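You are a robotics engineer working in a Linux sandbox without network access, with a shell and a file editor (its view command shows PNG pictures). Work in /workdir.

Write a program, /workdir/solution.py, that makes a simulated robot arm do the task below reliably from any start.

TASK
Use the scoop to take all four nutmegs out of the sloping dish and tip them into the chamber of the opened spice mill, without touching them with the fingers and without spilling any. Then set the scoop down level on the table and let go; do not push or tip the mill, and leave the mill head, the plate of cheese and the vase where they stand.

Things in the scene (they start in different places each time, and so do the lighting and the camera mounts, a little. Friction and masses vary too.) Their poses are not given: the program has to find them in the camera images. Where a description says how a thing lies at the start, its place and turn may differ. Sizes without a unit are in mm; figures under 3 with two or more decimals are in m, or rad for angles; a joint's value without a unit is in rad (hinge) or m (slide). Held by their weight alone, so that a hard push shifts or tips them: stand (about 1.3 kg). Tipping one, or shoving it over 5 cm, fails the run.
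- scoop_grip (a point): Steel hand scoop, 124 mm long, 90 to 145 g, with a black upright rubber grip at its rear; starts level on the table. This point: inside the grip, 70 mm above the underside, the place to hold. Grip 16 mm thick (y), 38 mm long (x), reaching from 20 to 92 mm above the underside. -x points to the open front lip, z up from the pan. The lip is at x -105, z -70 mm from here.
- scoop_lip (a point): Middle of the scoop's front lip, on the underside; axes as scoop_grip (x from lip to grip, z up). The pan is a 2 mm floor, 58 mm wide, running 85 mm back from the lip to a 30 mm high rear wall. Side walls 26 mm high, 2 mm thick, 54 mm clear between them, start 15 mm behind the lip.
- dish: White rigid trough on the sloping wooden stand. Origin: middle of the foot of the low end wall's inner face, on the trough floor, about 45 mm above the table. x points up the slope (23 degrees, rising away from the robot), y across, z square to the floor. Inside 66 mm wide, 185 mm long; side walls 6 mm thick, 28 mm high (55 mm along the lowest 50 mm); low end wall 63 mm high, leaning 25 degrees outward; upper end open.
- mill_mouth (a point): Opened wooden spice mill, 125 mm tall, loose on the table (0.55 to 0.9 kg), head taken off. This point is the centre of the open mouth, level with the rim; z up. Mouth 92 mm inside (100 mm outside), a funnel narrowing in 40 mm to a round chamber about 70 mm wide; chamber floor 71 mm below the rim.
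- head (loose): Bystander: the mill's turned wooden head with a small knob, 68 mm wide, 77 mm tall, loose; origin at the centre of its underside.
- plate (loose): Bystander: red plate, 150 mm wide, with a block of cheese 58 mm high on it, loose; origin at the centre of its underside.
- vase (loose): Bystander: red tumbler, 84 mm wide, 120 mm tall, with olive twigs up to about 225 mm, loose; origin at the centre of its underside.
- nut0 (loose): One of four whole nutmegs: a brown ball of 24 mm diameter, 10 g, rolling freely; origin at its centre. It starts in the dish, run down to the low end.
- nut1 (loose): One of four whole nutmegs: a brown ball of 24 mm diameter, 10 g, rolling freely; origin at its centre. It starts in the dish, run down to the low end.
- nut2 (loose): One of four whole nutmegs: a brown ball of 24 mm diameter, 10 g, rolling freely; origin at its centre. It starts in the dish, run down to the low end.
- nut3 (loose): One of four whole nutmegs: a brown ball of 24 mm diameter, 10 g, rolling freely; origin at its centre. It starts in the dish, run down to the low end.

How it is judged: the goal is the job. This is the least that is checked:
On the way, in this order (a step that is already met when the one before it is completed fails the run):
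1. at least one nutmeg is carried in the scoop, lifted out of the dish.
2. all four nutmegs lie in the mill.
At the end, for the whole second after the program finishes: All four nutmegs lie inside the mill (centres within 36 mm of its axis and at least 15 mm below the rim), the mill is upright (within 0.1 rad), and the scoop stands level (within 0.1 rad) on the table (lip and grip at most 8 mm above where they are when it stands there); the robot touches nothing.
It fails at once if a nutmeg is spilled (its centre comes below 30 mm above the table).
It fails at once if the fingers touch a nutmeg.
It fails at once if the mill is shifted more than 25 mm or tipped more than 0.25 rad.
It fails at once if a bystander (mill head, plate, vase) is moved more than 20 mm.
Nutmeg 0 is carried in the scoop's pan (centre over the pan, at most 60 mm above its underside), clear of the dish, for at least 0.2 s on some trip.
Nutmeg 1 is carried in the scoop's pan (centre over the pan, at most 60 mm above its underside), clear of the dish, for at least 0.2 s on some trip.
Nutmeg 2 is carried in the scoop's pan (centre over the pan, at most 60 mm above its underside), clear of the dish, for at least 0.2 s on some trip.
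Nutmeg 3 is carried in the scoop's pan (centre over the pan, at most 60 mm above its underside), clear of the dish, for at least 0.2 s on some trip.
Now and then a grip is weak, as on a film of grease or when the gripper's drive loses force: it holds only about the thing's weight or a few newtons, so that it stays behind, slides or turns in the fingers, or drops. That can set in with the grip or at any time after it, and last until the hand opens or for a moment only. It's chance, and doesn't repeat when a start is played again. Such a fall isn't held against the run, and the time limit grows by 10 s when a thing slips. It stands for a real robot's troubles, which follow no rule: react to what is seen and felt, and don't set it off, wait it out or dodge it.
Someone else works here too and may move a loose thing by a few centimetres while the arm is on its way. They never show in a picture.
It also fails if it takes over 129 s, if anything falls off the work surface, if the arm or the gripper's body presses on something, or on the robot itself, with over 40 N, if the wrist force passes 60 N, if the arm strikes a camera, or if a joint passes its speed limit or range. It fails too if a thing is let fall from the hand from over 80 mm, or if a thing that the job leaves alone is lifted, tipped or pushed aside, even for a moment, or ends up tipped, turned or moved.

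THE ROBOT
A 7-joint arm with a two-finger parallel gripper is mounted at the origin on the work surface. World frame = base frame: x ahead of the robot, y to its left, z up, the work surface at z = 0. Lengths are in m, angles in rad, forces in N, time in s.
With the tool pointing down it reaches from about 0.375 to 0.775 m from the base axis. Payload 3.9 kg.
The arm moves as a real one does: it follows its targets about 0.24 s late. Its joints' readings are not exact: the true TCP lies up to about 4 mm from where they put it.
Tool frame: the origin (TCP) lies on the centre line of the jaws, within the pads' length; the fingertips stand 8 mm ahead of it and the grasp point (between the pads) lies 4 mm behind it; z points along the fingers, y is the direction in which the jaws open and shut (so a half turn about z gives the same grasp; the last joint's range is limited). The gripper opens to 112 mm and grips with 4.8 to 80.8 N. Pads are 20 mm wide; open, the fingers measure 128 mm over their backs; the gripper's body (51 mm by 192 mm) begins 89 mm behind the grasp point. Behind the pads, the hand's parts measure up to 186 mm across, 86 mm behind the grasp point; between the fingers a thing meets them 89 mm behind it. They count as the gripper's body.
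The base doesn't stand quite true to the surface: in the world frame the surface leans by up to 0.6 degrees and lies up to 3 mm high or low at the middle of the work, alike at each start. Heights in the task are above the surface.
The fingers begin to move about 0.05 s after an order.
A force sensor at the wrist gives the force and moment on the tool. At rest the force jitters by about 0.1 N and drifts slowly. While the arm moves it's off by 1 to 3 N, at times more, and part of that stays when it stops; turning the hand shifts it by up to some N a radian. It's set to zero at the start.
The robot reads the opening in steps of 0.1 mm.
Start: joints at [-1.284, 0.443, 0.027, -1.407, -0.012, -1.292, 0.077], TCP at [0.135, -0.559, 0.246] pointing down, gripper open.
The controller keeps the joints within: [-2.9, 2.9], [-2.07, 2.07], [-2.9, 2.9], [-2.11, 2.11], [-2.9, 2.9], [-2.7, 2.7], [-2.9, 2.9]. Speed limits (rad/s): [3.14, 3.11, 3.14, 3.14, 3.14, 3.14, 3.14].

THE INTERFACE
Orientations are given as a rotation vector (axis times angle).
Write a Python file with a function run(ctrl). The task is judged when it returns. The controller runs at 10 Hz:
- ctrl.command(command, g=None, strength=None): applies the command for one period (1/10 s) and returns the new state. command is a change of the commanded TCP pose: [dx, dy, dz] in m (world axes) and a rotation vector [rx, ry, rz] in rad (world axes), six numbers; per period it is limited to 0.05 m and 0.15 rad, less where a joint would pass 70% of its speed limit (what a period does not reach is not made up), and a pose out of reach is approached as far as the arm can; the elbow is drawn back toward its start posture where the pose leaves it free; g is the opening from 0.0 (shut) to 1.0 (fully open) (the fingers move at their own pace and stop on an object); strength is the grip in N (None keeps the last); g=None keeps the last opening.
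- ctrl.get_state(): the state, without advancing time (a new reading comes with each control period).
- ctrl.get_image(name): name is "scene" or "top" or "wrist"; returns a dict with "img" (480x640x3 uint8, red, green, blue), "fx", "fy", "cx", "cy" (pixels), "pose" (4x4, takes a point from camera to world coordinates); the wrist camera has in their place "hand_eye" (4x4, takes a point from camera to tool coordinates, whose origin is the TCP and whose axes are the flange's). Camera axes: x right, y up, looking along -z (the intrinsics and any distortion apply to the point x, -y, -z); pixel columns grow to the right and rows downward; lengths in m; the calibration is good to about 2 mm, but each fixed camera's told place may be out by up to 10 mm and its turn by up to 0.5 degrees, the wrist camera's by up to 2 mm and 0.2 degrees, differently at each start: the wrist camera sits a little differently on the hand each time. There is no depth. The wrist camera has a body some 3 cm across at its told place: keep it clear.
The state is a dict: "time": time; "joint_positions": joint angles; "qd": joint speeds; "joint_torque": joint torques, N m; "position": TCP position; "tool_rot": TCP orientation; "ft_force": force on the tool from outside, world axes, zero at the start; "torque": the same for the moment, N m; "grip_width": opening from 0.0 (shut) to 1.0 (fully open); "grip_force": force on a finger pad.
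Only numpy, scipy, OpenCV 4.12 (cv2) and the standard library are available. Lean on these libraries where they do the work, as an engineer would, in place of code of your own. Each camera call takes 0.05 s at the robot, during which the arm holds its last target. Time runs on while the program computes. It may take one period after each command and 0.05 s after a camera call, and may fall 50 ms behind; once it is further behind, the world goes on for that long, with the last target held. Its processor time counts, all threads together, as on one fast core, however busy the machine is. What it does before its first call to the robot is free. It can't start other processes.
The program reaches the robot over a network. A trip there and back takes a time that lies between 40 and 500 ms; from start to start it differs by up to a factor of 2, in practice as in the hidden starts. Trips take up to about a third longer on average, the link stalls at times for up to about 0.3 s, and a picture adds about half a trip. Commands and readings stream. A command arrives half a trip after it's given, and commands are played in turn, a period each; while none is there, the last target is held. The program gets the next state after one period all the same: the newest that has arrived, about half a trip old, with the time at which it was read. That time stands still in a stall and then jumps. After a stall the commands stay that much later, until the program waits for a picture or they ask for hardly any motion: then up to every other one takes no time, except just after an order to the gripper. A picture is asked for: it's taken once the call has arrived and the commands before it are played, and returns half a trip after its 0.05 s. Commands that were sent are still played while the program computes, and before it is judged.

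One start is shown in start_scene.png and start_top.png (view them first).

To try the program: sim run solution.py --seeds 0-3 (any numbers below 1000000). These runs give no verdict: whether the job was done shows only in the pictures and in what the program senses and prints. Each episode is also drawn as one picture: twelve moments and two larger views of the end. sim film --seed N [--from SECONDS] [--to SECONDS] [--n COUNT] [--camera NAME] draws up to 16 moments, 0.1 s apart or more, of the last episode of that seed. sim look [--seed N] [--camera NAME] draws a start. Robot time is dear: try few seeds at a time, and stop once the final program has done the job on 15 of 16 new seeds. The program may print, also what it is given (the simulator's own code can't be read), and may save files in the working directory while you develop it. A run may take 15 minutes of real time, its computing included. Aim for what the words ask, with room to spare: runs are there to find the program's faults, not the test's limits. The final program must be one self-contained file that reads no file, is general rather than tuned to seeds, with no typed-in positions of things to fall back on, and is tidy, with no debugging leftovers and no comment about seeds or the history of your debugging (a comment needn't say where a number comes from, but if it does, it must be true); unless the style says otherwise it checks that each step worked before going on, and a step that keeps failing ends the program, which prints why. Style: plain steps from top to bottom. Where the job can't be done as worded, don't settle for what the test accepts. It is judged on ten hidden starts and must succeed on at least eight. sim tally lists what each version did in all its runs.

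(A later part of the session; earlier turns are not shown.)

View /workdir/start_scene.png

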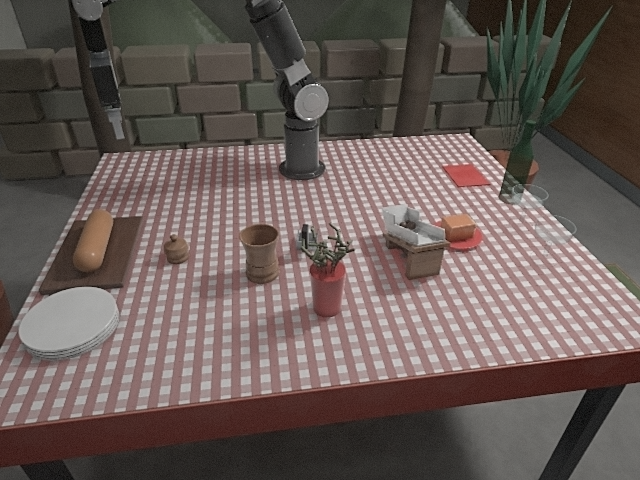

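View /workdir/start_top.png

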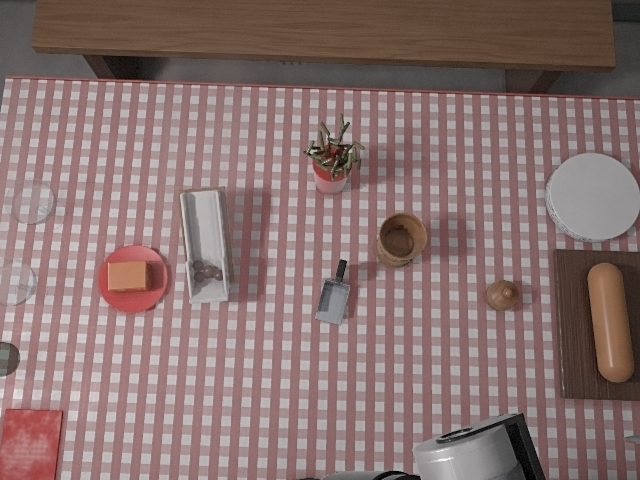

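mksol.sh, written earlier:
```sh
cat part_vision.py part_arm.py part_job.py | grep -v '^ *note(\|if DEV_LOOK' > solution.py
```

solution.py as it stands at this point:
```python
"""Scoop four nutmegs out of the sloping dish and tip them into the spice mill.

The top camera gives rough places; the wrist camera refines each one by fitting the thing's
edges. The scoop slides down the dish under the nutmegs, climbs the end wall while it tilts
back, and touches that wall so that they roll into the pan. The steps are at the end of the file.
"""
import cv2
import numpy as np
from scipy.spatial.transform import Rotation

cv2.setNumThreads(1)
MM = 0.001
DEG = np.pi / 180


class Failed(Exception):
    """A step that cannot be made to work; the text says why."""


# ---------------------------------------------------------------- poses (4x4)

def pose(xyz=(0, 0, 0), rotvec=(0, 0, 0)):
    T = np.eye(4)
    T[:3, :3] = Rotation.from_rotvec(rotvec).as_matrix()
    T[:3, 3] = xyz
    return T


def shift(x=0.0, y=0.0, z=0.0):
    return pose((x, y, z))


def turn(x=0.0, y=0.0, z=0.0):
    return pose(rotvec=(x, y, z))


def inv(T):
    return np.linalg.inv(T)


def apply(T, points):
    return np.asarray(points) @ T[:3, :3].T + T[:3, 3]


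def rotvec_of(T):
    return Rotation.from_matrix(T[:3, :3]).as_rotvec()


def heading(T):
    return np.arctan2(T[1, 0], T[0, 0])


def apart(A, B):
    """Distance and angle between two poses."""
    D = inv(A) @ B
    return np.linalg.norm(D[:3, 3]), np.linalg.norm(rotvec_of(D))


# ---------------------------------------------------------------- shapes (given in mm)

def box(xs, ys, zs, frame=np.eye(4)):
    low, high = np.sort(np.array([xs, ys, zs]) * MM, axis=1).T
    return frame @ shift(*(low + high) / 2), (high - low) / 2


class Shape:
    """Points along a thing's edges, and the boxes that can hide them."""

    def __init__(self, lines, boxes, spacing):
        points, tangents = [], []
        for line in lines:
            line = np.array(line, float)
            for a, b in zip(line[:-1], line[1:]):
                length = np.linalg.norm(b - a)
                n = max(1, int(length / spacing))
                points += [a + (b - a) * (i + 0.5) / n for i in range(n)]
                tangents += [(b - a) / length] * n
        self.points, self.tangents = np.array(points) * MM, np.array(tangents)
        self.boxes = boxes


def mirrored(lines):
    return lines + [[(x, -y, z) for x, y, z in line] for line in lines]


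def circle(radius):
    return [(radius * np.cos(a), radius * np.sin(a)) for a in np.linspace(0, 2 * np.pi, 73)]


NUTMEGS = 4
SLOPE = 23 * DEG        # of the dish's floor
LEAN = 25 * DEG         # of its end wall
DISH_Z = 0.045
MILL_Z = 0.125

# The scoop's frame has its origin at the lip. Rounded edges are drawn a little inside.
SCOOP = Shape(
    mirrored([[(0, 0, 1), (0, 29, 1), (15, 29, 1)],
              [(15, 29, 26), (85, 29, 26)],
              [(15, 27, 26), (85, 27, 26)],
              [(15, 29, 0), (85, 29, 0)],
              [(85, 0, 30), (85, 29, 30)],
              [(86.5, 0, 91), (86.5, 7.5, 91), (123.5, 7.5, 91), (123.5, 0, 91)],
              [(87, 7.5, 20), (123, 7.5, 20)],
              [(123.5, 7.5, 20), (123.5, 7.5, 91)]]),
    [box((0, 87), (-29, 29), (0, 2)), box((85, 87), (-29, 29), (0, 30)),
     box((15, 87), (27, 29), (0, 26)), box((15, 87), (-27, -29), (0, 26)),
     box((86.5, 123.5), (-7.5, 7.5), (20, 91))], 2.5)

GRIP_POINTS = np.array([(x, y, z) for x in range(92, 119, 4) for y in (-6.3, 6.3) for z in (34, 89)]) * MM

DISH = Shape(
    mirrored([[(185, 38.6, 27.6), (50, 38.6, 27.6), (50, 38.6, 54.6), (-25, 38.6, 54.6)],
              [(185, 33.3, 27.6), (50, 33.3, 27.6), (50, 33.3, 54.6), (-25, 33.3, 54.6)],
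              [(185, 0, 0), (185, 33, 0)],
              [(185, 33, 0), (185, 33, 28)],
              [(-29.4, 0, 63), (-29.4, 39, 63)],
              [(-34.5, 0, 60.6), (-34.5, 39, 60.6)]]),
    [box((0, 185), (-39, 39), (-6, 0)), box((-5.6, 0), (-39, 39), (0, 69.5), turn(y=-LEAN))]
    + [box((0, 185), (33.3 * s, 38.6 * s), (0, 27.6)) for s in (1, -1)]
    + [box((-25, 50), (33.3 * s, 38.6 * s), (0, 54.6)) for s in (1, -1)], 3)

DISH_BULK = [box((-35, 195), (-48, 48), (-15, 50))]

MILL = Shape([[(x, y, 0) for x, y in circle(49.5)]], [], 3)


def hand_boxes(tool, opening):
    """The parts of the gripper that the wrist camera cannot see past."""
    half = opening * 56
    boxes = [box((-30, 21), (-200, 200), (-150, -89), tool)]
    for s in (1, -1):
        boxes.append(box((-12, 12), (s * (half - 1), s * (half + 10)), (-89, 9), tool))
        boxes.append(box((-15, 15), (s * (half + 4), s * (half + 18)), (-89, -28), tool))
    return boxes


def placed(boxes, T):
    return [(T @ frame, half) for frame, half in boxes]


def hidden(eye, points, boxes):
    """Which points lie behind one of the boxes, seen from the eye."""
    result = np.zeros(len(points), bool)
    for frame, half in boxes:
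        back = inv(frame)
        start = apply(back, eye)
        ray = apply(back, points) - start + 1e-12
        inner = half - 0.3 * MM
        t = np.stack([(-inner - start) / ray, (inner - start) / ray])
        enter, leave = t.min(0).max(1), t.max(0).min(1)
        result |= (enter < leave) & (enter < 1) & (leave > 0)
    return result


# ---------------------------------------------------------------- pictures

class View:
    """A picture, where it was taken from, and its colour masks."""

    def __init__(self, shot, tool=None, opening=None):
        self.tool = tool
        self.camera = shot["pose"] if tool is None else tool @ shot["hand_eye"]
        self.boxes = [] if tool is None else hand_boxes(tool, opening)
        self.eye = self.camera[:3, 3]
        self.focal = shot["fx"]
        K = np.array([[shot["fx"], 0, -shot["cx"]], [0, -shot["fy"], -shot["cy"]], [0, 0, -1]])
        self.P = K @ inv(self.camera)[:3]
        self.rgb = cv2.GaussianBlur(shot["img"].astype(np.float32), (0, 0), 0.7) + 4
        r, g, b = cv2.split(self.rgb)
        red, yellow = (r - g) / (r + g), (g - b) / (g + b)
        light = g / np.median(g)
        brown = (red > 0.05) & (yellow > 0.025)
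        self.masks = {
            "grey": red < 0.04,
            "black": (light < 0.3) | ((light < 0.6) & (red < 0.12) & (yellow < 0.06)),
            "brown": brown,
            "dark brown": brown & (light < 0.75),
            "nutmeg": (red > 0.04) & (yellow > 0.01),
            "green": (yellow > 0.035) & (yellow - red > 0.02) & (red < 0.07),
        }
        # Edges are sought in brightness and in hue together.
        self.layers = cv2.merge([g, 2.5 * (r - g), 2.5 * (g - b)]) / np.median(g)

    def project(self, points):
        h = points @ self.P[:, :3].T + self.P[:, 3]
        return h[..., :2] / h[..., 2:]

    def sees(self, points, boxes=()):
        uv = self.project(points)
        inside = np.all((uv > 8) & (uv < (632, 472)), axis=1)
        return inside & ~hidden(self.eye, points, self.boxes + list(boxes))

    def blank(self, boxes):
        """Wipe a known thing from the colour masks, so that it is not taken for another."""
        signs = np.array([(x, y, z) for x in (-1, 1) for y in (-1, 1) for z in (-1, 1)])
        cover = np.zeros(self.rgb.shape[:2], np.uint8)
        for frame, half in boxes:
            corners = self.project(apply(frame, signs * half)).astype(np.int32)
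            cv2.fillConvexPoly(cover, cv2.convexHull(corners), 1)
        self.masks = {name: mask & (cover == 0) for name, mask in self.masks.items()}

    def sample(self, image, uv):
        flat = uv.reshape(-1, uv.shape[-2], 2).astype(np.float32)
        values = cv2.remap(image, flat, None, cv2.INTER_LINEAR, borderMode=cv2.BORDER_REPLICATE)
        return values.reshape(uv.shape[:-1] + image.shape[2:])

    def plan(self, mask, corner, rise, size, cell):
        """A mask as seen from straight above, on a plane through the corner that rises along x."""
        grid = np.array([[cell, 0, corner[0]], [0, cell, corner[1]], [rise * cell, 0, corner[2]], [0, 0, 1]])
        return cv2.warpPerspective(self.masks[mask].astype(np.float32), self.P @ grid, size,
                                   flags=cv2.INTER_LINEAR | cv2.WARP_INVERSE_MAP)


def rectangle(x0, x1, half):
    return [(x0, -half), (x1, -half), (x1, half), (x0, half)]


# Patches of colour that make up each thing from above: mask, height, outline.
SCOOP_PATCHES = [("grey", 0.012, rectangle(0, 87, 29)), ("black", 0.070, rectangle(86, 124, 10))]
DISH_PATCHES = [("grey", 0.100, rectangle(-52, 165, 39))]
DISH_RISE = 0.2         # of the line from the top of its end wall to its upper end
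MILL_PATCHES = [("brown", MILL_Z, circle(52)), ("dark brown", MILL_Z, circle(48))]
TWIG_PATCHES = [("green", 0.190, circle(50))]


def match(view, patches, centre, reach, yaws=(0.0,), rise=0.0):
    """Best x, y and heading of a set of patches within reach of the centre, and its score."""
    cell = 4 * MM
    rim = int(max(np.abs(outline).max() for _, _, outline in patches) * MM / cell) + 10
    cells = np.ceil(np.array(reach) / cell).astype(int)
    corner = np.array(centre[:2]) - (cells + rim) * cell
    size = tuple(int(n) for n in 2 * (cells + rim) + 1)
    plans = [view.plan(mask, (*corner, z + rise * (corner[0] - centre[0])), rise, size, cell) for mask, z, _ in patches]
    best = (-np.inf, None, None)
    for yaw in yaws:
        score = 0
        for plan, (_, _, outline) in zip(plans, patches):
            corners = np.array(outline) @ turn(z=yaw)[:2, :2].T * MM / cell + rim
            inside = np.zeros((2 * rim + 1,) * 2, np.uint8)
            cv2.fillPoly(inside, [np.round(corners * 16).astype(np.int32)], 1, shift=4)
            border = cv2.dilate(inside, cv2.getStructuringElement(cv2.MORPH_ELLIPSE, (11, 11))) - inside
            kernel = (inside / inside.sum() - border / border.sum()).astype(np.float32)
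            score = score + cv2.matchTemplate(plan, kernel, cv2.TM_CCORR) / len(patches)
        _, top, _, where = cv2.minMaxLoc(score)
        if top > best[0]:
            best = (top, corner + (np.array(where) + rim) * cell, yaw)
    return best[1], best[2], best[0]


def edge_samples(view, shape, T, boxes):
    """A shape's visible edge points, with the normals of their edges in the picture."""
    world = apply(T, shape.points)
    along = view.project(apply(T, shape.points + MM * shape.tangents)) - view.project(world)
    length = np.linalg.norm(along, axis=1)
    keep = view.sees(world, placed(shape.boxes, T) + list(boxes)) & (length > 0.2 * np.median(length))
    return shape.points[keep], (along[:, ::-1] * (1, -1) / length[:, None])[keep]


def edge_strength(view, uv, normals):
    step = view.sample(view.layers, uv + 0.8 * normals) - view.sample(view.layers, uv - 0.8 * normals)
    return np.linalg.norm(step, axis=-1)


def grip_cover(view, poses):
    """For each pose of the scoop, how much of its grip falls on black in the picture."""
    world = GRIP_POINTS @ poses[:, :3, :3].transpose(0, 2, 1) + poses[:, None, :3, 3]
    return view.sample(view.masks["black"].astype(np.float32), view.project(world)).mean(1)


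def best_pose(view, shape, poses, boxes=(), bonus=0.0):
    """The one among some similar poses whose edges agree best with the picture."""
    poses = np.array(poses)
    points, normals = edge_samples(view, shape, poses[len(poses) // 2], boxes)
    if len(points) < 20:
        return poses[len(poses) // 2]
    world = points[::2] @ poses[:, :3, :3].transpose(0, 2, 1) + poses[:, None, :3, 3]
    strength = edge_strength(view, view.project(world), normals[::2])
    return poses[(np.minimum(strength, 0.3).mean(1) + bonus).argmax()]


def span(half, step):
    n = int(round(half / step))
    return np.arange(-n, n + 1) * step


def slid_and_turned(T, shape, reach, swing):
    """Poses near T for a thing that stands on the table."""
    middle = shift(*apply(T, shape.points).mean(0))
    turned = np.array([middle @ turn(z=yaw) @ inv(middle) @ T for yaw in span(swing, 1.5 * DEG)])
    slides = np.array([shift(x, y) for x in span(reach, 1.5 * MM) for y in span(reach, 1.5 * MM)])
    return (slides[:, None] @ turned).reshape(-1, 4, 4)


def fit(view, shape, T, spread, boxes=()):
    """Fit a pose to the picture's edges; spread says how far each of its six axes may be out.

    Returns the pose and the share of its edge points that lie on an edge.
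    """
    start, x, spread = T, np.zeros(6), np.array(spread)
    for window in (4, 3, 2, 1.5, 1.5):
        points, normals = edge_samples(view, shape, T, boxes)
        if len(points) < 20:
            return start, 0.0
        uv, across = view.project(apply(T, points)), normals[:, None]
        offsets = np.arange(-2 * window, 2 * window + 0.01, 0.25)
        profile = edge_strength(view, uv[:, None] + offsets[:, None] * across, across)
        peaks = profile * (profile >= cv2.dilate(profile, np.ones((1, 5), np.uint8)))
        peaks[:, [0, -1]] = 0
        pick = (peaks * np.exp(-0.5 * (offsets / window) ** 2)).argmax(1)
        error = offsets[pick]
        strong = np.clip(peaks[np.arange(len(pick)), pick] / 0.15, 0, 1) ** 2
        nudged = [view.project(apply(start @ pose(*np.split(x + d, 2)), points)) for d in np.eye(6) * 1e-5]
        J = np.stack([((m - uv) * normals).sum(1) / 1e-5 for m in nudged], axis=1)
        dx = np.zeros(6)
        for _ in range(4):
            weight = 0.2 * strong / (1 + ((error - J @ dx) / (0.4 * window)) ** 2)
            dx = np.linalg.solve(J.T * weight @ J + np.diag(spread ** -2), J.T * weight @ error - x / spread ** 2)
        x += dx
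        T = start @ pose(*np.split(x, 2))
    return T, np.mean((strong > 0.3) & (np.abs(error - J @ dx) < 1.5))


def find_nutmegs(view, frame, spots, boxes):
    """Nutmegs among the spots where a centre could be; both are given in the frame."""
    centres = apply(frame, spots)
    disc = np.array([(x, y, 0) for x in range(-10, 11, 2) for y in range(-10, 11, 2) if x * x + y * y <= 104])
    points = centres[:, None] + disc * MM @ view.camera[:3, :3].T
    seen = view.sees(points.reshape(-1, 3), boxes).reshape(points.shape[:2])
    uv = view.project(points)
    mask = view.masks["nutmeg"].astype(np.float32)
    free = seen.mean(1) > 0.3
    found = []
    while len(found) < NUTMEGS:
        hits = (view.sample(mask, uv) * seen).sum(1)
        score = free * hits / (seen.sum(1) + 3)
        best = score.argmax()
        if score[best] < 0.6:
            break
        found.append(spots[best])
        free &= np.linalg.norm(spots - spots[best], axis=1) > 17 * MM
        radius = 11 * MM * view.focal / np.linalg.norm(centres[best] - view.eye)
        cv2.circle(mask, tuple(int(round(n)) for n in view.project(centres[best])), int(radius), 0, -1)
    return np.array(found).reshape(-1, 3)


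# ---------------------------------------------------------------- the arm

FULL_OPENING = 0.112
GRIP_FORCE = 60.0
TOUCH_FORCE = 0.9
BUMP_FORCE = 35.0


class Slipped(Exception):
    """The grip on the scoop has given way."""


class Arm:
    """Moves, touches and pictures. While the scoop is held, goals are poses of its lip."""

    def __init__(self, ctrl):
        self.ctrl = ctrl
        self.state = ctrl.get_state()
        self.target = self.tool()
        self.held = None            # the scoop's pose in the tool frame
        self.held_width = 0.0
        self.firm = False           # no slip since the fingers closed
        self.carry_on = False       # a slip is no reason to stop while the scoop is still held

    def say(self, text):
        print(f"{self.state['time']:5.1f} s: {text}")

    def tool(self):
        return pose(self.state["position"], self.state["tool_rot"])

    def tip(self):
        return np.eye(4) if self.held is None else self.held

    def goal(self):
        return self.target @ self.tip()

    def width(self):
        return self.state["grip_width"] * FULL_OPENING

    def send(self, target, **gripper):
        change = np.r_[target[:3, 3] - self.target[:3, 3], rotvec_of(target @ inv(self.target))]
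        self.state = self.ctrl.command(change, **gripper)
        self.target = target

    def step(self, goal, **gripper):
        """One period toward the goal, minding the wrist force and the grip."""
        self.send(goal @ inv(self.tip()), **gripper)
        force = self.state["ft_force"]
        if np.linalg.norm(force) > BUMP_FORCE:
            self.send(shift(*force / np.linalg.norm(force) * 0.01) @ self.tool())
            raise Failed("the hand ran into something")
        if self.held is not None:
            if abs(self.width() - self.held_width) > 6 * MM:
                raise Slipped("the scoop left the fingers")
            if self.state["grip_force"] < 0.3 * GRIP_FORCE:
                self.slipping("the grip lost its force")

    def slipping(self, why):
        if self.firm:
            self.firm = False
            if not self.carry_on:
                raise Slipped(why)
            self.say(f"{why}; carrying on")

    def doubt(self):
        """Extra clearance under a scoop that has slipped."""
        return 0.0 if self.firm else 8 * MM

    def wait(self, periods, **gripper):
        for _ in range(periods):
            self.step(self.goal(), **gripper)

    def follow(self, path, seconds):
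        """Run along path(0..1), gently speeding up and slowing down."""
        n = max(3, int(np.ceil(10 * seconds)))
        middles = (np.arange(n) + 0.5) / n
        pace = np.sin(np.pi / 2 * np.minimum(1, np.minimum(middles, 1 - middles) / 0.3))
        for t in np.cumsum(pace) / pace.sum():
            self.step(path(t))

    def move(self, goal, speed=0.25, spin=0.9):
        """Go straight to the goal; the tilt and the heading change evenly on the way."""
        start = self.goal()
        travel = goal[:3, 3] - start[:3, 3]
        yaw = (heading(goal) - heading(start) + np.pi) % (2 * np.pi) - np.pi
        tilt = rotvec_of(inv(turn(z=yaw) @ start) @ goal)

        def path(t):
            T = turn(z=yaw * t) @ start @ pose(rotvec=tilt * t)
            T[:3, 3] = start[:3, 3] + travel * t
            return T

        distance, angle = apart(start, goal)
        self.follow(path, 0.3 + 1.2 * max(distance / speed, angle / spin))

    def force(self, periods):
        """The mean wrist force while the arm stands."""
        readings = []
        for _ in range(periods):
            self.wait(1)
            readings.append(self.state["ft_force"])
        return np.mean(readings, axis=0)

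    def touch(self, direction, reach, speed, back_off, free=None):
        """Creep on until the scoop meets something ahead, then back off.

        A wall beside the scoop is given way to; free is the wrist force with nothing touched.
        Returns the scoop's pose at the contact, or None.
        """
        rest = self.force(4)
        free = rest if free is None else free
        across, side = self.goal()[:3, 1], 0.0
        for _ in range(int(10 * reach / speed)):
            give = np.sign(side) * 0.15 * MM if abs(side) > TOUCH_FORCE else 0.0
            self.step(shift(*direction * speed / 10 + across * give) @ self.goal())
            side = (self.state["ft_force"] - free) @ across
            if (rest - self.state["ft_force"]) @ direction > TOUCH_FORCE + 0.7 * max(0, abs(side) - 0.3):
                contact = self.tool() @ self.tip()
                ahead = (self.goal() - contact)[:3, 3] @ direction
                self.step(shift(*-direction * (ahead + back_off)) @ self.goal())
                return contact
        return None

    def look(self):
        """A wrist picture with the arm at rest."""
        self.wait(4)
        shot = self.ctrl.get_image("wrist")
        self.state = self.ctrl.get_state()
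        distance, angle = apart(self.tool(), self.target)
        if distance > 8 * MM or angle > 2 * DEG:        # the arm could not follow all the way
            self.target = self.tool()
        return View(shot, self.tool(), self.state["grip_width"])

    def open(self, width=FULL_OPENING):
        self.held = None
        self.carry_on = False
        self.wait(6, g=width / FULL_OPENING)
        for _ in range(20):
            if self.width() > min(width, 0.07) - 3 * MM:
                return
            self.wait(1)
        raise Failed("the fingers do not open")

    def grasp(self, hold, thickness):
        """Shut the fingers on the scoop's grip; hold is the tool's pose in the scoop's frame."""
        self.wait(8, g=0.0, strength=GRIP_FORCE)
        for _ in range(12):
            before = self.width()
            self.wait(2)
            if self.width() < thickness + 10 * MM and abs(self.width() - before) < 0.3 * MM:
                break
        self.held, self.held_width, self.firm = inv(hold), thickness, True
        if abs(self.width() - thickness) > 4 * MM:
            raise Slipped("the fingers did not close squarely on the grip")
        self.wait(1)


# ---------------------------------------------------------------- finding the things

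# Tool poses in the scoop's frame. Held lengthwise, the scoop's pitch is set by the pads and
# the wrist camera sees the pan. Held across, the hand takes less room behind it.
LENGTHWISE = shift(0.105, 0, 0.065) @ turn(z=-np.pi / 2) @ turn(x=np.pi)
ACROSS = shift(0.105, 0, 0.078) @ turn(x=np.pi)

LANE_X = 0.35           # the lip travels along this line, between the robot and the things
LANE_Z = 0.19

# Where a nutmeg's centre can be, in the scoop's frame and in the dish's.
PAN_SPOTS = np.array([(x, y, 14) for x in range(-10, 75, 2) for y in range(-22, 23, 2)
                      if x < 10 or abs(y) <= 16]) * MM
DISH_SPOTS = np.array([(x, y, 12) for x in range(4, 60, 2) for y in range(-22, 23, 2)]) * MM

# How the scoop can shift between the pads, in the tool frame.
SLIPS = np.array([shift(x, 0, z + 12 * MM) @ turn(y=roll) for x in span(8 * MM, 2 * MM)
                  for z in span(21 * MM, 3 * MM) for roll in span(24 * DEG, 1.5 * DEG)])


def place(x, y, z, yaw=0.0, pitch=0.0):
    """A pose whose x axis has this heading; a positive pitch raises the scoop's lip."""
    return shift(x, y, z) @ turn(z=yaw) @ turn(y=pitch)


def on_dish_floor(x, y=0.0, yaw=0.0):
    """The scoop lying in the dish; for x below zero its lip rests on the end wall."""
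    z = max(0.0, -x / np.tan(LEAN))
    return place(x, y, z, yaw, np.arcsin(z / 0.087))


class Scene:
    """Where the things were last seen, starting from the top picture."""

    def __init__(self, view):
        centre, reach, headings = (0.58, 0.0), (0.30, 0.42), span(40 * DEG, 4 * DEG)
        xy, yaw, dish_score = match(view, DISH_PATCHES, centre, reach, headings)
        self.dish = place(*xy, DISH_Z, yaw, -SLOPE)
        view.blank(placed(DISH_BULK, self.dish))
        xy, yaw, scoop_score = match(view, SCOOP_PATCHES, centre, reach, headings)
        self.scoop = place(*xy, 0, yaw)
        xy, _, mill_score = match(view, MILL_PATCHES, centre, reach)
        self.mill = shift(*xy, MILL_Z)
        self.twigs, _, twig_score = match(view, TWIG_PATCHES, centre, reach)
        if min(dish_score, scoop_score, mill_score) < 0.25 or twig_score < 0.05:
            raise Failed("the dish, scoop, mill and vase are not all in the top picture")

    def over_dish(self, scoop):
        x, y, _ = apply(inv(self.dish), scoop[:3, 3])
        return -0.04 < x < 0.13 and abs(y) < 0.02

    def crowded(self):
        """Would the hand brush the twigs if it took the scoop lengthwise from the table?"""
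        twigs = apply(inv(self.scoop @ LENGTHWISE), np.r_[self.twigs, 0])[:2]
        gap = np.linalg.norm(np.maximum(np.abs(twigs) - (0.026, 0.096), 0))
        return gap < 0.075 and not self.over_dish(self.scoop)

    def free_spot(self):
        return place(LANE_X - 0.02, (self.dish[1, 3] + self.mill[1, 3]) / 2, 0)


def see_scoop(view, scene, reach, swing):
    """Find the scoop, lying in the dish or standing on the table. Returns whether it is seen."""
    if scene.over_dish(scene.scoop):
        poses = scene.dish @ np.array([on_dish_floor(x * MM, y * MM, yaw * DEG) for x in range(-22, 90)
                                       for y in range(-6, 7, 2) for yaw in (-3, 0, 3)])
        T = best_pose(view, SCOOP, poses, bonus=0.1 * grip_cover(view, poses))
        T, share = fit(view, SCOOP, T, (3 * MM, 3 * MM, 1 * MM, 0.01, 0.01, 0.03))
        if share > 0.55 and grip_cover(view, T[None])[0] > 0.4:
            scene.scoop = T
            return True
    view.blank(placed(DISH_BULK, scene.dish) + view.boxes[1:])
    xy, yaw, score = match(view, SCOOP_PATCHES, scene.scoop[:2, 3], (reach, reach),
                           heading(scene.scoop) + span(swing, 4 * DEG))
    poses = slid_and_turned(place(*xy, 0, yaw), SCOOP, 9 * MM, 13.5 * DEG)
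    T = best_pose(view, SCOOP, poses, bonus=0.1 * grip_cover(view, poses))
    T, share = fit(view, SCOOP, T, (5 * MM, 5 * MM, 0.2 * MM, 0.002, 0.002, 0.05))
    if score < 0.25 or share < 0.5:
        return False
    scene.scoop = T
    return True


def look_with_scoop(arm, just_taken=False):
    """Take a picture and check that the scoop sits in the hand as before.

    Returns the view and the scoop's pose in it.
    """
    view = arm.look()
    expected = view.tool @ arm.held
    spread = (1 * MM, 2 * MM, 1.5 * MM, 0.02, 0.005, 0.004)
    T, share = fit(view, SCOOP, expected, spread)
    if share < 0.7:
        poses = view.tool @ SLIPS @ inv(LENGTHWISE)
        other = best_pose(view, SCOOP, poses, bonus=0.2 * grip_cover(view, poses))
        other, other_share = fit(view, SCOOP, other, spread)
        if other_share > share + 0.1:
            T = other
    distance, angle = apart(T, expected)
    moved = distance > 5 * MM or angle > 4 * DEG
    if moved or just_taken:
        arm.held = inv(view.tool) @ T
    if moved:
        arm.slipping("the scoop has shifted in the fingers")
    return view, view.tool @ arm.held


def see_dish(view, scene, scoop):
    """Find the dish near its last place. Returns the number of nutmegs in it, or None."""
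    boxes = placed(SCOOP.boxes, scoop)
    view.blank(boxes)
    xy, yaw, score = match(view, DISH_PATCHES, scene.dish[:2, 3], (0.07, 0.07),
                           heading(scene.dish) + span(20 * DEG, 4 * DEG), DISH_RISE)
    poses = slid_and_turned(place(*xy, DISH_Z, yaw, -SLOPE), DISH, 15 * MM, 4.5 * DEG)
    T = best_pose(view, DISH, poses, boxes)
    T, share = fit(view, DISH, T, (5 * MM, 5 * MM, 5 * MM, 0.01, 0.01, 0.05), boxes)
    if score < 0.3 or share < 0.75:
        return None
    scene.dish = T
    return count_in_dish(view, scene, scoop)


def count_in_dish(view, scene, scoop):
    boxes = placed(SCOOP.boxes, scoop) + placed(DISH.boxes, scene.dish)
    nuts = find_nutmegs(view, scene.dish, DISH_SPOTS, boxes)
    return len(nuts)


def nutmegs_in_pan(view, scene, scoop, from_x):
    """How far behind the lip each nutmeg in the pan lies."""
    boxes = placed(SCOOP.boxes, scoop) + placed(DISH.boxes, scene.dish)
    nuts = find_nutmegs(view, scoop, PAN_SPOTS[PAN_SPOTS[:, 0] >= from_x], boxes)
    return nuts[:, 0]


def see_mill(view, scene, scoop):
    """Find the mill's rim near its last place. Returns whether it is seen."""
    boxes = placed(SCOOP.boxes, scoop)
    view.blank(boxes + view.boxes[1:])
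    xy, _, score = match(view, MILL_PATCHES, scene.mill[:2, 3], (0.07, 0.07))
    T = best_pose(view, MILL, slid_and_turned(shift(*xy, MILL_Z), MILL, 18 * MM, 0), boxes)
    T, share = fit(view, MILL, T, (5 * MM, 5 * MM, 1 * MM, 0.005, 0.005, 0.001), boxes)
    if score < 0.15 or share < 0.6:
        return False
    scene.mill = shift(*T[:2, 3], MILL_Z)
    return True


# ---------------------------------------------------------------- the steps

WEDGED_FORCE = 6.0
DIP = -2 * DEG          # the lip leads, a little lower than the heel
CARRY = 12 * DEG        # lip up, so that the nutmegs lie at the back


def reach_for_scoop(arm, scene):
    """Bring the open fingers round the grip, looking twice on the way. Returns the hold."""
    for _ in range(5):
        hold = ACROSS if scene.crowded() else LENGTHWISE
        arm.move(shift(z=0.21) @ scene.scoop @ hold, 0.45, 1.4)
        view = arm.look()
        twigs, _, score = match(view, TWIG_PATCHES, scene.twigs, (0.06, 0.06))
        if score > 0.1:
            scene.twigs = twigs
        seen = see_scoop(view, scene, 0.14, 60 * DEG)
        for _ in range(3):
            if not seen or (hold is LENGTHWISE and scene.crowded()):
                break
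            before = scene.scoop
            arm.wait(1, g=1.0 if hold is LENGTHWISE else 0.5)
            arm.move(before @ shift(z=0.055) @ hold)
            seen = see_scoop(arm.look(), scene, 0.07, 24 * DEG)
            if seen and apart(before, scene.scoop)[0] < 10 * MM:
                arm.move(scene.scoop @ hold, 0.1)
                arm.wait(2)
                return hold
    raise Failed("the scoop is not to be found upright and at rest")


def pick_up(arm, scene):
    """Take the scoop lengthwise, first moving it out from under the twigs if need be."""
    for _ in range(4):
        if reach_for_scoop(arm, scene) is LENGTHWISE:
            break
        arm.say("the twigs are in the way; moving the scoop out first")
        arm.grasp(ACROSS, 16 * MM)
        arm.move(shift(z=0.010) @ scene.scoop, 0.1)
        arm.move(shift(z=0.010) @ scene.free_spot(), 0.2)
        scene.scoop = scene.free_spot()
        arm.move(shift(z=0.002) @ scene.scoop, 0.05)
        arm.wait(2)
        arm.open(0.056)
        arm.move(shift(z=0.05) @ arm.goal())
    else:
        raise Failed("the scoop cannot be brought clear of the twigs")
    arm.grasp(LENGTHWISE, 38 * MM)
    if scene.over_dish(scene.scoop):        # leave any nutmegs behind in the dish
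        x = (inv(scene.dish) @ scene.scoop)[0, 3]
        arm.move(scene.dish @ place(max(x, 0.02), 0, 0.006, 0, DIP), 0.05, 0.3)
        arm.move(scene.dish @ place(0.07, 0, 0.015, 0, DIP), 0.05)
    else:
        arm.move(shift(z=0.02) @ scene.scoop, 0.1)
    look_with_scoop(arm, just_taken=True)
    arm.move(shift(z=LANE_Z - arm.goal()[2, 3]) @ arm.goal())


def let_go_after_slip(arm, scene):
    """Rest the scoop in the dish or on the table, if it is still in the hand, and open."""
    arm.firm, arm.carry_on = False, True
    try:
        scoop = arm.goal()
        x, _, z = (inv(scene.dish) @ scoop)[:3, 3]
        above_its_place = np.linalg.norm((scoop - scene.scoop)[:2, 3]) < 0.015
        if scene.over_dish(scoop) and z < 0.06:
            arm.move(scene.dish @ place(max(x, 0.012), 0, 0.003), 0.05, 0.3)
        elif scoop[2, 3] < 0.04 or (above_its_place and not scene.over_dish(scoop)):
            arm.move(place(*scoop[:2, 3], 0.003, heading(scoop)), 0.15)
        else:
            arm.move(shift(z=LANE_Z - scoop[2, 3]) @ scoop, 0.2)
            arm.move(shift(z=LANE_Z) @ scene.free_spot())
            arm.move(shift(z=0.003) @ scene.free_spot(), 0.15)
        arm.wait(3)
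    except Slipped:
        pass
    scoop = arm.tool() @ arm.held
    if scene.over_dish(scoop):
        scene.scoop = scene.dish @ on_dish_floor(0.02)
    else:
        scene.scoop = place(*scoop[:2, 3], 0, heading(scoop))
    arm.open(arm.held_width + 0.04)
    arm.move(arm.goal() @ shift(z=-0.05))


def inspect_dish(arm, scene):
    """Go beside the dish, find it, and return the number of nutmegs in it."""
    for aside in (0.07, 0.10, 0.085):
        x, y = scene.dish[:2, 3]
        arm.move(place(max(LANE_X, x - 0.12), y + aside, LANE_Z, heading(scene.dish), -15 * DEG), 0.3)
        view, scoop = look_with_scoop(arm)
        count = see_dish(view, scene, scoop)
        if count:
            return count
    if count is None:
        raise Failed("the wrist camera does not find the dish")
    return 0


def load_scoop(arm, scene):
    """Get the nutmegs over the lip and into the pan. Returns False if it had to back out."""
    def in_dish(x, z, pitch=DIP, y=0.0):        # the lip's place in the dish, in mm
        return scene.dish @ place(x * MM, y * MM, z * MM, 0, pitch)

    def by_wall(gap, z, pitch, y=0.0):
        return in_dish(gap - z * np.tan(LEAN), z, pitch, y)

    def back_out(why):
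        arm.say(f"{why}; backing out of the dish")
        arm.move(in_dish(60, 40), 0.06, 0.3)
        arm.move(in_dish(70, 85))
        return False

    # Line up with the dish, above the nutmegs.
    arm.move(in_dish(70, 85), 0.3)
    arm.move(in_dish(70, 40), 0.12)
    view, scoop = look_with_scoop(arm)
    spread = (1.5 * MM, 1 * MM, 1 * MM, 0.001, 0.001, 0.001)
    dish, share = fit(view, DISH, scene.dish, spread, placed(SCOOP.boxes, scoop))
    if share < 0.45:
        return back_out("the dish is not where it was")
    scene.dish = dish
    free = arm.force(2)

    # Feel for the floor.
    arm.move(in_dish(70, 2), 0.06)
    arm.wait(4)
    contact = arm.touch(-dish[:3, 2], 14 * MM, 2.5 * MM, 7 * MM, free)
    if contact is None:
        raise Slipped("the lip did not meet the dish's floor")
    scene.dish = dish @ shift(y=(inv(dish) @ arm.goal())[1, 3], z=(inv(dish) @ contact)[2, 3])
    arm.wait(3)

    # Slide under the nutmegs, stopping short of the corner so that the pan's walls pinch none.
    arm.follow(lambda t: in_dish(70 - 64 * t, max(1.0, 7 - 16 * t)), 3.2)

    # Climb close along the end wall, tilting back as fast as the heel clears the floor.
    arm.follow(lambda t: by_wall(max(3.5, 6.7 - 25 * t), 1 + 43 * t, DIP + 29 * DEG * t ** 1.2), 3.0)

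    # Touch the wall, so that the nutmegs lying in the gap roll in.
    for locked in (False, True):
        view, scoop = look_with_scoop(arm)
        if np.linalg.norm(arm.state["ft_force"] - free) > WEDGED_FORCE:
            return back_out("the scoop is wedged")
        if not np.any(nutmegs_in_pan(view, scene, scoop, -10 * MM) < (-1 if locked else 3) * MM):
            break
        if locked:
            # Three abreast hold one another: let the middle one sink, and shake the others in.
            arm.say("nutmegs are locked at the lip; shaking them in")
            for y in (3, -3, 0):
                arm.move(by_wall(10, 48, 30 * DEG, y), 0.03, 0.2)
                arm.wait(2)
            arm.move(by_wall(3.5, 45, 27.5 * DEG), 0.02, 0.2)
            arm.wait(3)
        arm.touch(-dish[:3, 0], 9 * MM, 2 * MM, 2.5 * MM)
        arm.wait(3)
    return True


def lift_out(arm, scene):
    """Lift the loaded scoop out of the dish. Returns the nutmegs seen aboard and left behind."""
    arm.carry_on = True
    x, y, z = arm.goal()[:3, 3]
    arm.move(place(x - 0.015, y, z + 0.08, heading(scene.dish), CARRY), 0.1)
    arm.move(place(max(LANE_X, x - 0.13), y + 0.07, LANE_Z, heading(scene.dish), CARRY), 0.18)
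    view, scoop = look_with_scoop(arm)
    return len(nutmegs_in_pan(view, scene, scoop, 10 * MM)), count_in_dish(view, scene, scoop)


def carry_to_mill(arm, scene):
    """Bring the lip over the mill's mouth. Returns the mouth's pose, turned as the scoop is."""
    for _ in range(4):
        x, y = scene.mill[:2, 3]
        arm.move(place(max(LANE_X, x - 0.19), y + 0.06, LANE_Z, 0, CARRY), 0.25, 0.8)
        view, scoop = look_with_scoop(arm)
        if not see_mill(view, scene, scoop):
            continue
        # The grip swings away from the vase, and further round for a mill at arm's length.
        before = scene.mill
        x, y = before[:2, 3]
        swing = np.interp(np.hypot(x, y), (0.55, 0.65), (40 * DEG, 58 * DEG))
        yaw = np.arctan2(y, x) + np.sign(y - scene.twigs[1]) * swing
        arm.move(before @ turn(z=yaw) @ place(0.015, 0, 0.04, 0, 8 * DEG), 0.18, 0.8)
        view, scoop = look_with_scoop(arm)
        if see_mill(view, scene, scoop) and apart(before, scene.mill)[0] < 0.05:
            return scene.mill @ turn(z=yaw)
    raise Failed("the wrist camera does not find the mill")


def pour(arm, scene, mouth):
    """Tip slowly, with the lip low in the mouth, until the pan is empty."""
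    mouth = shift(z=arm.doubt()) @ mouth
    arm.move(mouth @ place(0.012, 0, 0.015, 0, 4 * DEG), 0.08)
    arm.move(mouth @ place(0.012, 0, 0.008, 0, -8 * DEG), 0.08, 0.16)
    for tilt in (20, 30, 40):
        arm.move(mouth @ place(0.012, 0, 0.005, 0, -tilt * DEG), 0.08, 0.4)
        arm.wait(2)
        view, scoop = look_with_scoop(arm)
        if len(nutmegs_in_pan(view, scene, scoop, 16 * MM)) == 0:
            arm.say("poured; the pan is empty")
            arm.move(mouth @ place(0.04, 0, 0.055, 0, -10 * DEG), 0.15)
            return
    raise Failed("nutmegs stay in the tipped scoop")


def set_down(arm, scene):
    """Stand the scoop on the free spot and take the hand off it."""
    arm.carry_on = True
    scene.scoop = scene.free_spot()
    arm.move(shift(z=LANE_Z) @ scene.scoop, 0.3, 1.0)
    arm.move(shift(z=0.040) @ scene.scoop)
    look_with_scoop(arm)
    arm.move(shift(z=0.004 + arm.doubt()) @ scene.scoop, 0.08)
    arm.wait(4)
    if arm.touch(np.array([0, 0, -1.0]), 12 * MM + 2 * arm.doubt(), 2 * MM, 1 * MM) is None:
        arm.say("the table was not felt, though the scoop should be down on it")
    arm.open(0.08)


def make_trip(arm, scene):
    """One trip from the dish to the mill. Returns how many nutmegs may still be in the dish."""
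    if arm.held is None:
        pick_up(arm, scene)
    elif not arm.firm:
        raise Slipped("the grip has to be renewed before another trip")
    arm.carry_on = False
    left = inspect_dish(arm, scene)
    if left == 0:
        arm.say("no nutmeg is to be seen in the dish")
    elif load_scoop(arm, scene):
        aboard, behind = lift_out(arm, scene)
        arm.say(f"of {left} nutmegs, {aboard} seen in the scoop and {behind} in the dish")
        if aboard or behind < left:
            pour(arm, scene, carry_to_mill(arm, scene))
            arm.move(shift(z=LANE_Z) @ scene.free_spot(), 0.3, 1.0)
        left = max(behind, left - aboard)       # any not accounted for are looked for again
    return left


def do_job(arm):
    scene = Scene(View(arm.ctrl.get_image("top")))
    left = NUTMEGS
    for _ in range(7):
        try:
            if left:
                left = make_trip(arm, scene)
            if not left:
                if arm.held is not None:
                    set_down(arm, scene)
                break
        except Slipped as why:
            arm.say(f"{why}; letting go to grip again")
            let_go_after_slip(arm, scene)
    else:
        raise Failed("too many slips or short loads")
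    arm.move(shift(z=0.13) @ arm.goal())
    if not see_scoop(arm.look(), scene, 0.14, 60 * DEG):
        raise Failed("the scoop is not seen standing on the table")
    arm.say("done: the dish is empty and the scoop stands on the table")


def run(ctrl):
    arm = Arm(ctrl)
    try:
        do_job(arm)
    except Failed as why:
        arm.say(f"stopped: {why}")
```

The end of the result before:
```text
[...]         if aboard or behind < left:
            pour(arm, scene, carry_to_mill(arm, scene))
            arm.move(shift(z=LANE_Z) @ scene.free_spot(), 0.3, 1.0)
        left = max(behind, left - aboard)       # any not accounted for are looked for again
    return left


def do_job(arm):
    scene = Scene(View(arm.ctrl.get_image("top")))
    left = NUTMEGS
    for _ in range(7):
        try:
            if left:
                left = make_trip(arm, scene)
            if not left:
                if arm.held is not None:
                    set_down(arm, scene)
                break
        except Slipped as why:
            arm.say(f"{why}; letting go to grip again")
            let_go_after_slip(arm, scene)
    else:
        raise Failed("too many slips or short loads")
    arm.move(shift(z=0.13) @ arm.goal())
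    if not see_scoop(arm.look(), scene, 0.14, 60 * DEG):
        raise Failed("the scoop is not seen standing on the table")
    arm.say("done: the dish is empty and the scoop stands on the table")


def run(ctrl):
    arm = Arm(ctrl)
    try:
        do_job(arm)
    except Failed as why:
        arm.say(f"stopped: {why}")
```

```bash
cd /workdir; python3 - <<'E'
s=open('part_job.py').read()
s=s.replace('''    nuts = find_nutmegs(view, scene.dish, DISH_SPOTS, boxes)
    note('in dish', (nuts[:, :2] * 1000).round().astype(int).tolist())
    return len(nuts)''','''    return len(find_nutmegs(view, scene.dish, DISH_SPOTS, boxes))''')
open('part_job.py','w').write(s)
E
sh mksol.sh
cat > chk.py <<'E'
import sys,re,subprocess,cv2,numpy as np
txt=open(sys.argv[1]).read(); rows=[]
def film(seed,t,cam):
    o=subprocess.run(f'sim film --seed {seed} --from {t} --to {t} --n 1 --camera {cam}',shell=True,capture_output=True,text=True).stdout
    return cv2.imread(o.split()[-1])
for m in re.finditer(r'seed (\d+): (?:.*?)\((\d+\.\d+) s.*?(?=\nseed )',txt,re.S):
    seed=m[1]; f=cv2.imread(re.search(rf'seed {seed} drawn, picture: (\S+)',txt)[1]); p=re.findall(r'([\d.]+) s: poured',m[0])
    w=film(seed,float(p[-1])+1.0 if p else float(m[2])-1,'wrist'); w=cv2.resize(w,(640,480),interpolation=cv2.INTER_CUBIC)[150:330,400:600]
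    w=cv2.resize((255*((w-10.)/150).clip(0,1)**.8).astype(np.uint8),(333,300),interpolation=cv2.INTER_CUBIC)
    t0=cv2.resize(film(seed,0,'top'),(600,450),interpolation=cv2.INTER_CUBIC)[70:370,40:560]
    e=f[675:1125,600:][70:370,40:560]
    rows.append(np.hstack([cv2.putText(t0.copy(),seed,(5,25),0,.9,(0,0,0),2),e,w,f[675:1125,:600][40:340,130:470]]))
cv2.imwrite('m.png',np.vstack(rows))
E
sim run solution.py --seeds 200-205 > f1.txt; cat f1.txt; python3 chk.py f1.txt
```

View /workdir/m.png

```text
seed 200: ran (65.73 s, 0.59 s of it while the program computed)
  peaks (forces smoothed over 0.04 s; joint_speed as a share of its limit): {'wrist_N': 14.49, 'joint_speed': 0.36}
  printed:
     39.0 s: of 4 nutmegs, 4 seen in the scoop and 0 in the dish
     50.5 s: poured; the pan is empty
     64.2 s: done: the dish is empty and the scoop stands on the table
seed 201: ran (60.57 s, 0.72 s of it while the program computed)
  peaks (forces smoothed over 0.04 s; joint_speed as a share of its limit): {'wrist_N': 9.23, 'joint_speed': 0.4}
  printed:
     35.0 s: of 4 nutmegs, 4 seen in the scoop and 0 in the dish
     46.4 s: poured; the pan is empty
     59.1 s: done: the dish is empty and the scoop stands on the table
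seed 202: ran (72.34 s, 0.85 s of it while the program computed)
  peaks (forces smoothed over 0.04 s; joint_speed as a share of its limit): {'wrist_N': 12.64, 'joint_speed': 0.37}
  printed:
      7.2 s: the twigs are in the way; moving the scoop out first
     46.9 s: of 4 nutmegs, 4 seen in the scoop and 0 in the dish
     58.4 s: poured; the pan is empty
     70.8 s: done: the dish is empty and the scoop stands on the table
seed 203: ran (83.86 s, 0.93 s of it while the program computed)
  peaks (forces smoothed over 0.04 s; joint_speed as a share of its limit): {'wrist_N': 11.18, 'joint_speed': 0.37}; upsets: ['scoop was moved 23 mm at 5.0 s']
  printed:
      8.6 s: the twigs are in the way; moving the scoop out first
     21.8 s: the grip lost its force; letting go to grip again
     58.4 s: of 4 nutmegs, 4 seen in the scoop and 0 in the dish
     69.4 s: poured; the pan is empty
     82.3 s: done: the dish is empty and the scoop stands on the table
seed 204: ran (71.68 s, 0.77 s of it while the program computed)
  peaks (forces smoothed over 0.04 s; joint_speed as a share of its limit): {'wrist_N': 14.96, 'joint_speed': 0.37}
  printed:
      7.2 s: the twigs are in the way; moving the scoop out first
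     46.0 s: of 4 nutmegs, 4 seen in the scoop and 0 in the dish
     57.5 s: poured; the pan is empty
     70.1 s: done: the dish is empty and the scoop stands on the table
seed 205: ran (76.81 s, 0.87 s of it while the program computed)
  peaks (forces smoothed over 0.04 s; joint_speed as a share of its limit): {'wrist_N': 13.57, 'joint_speed': 0.37}; upsets: ['scoop was moved 21 mm at 8.4 s']
  printed:
     12.5 s: the twigs are in the way; moving the scoop out first
     50.0 s: of 4 nutmegs, 4 seen in the scoop and 0 in the dish
     62.2 s: poured; the pan is empty
     75.2 s: done: the dish is empty and the scoop stands on the table
seed 200 drawn, picture: /workdir/pics/film_28_200.png
seed 201 drawn, picture: /workdir/pics/film_28_201.png
seed 202 drawn, picture: /workdir/pics/film_28_202.png
seed 203 drawn, picture: /workdir/pics/film_28_203.png
seed 204 drawn, picture: /workdir/pics/film_28_204.png
seed 205 drawn, picture: /workdir/pics/film_28_205.png
6 run
```

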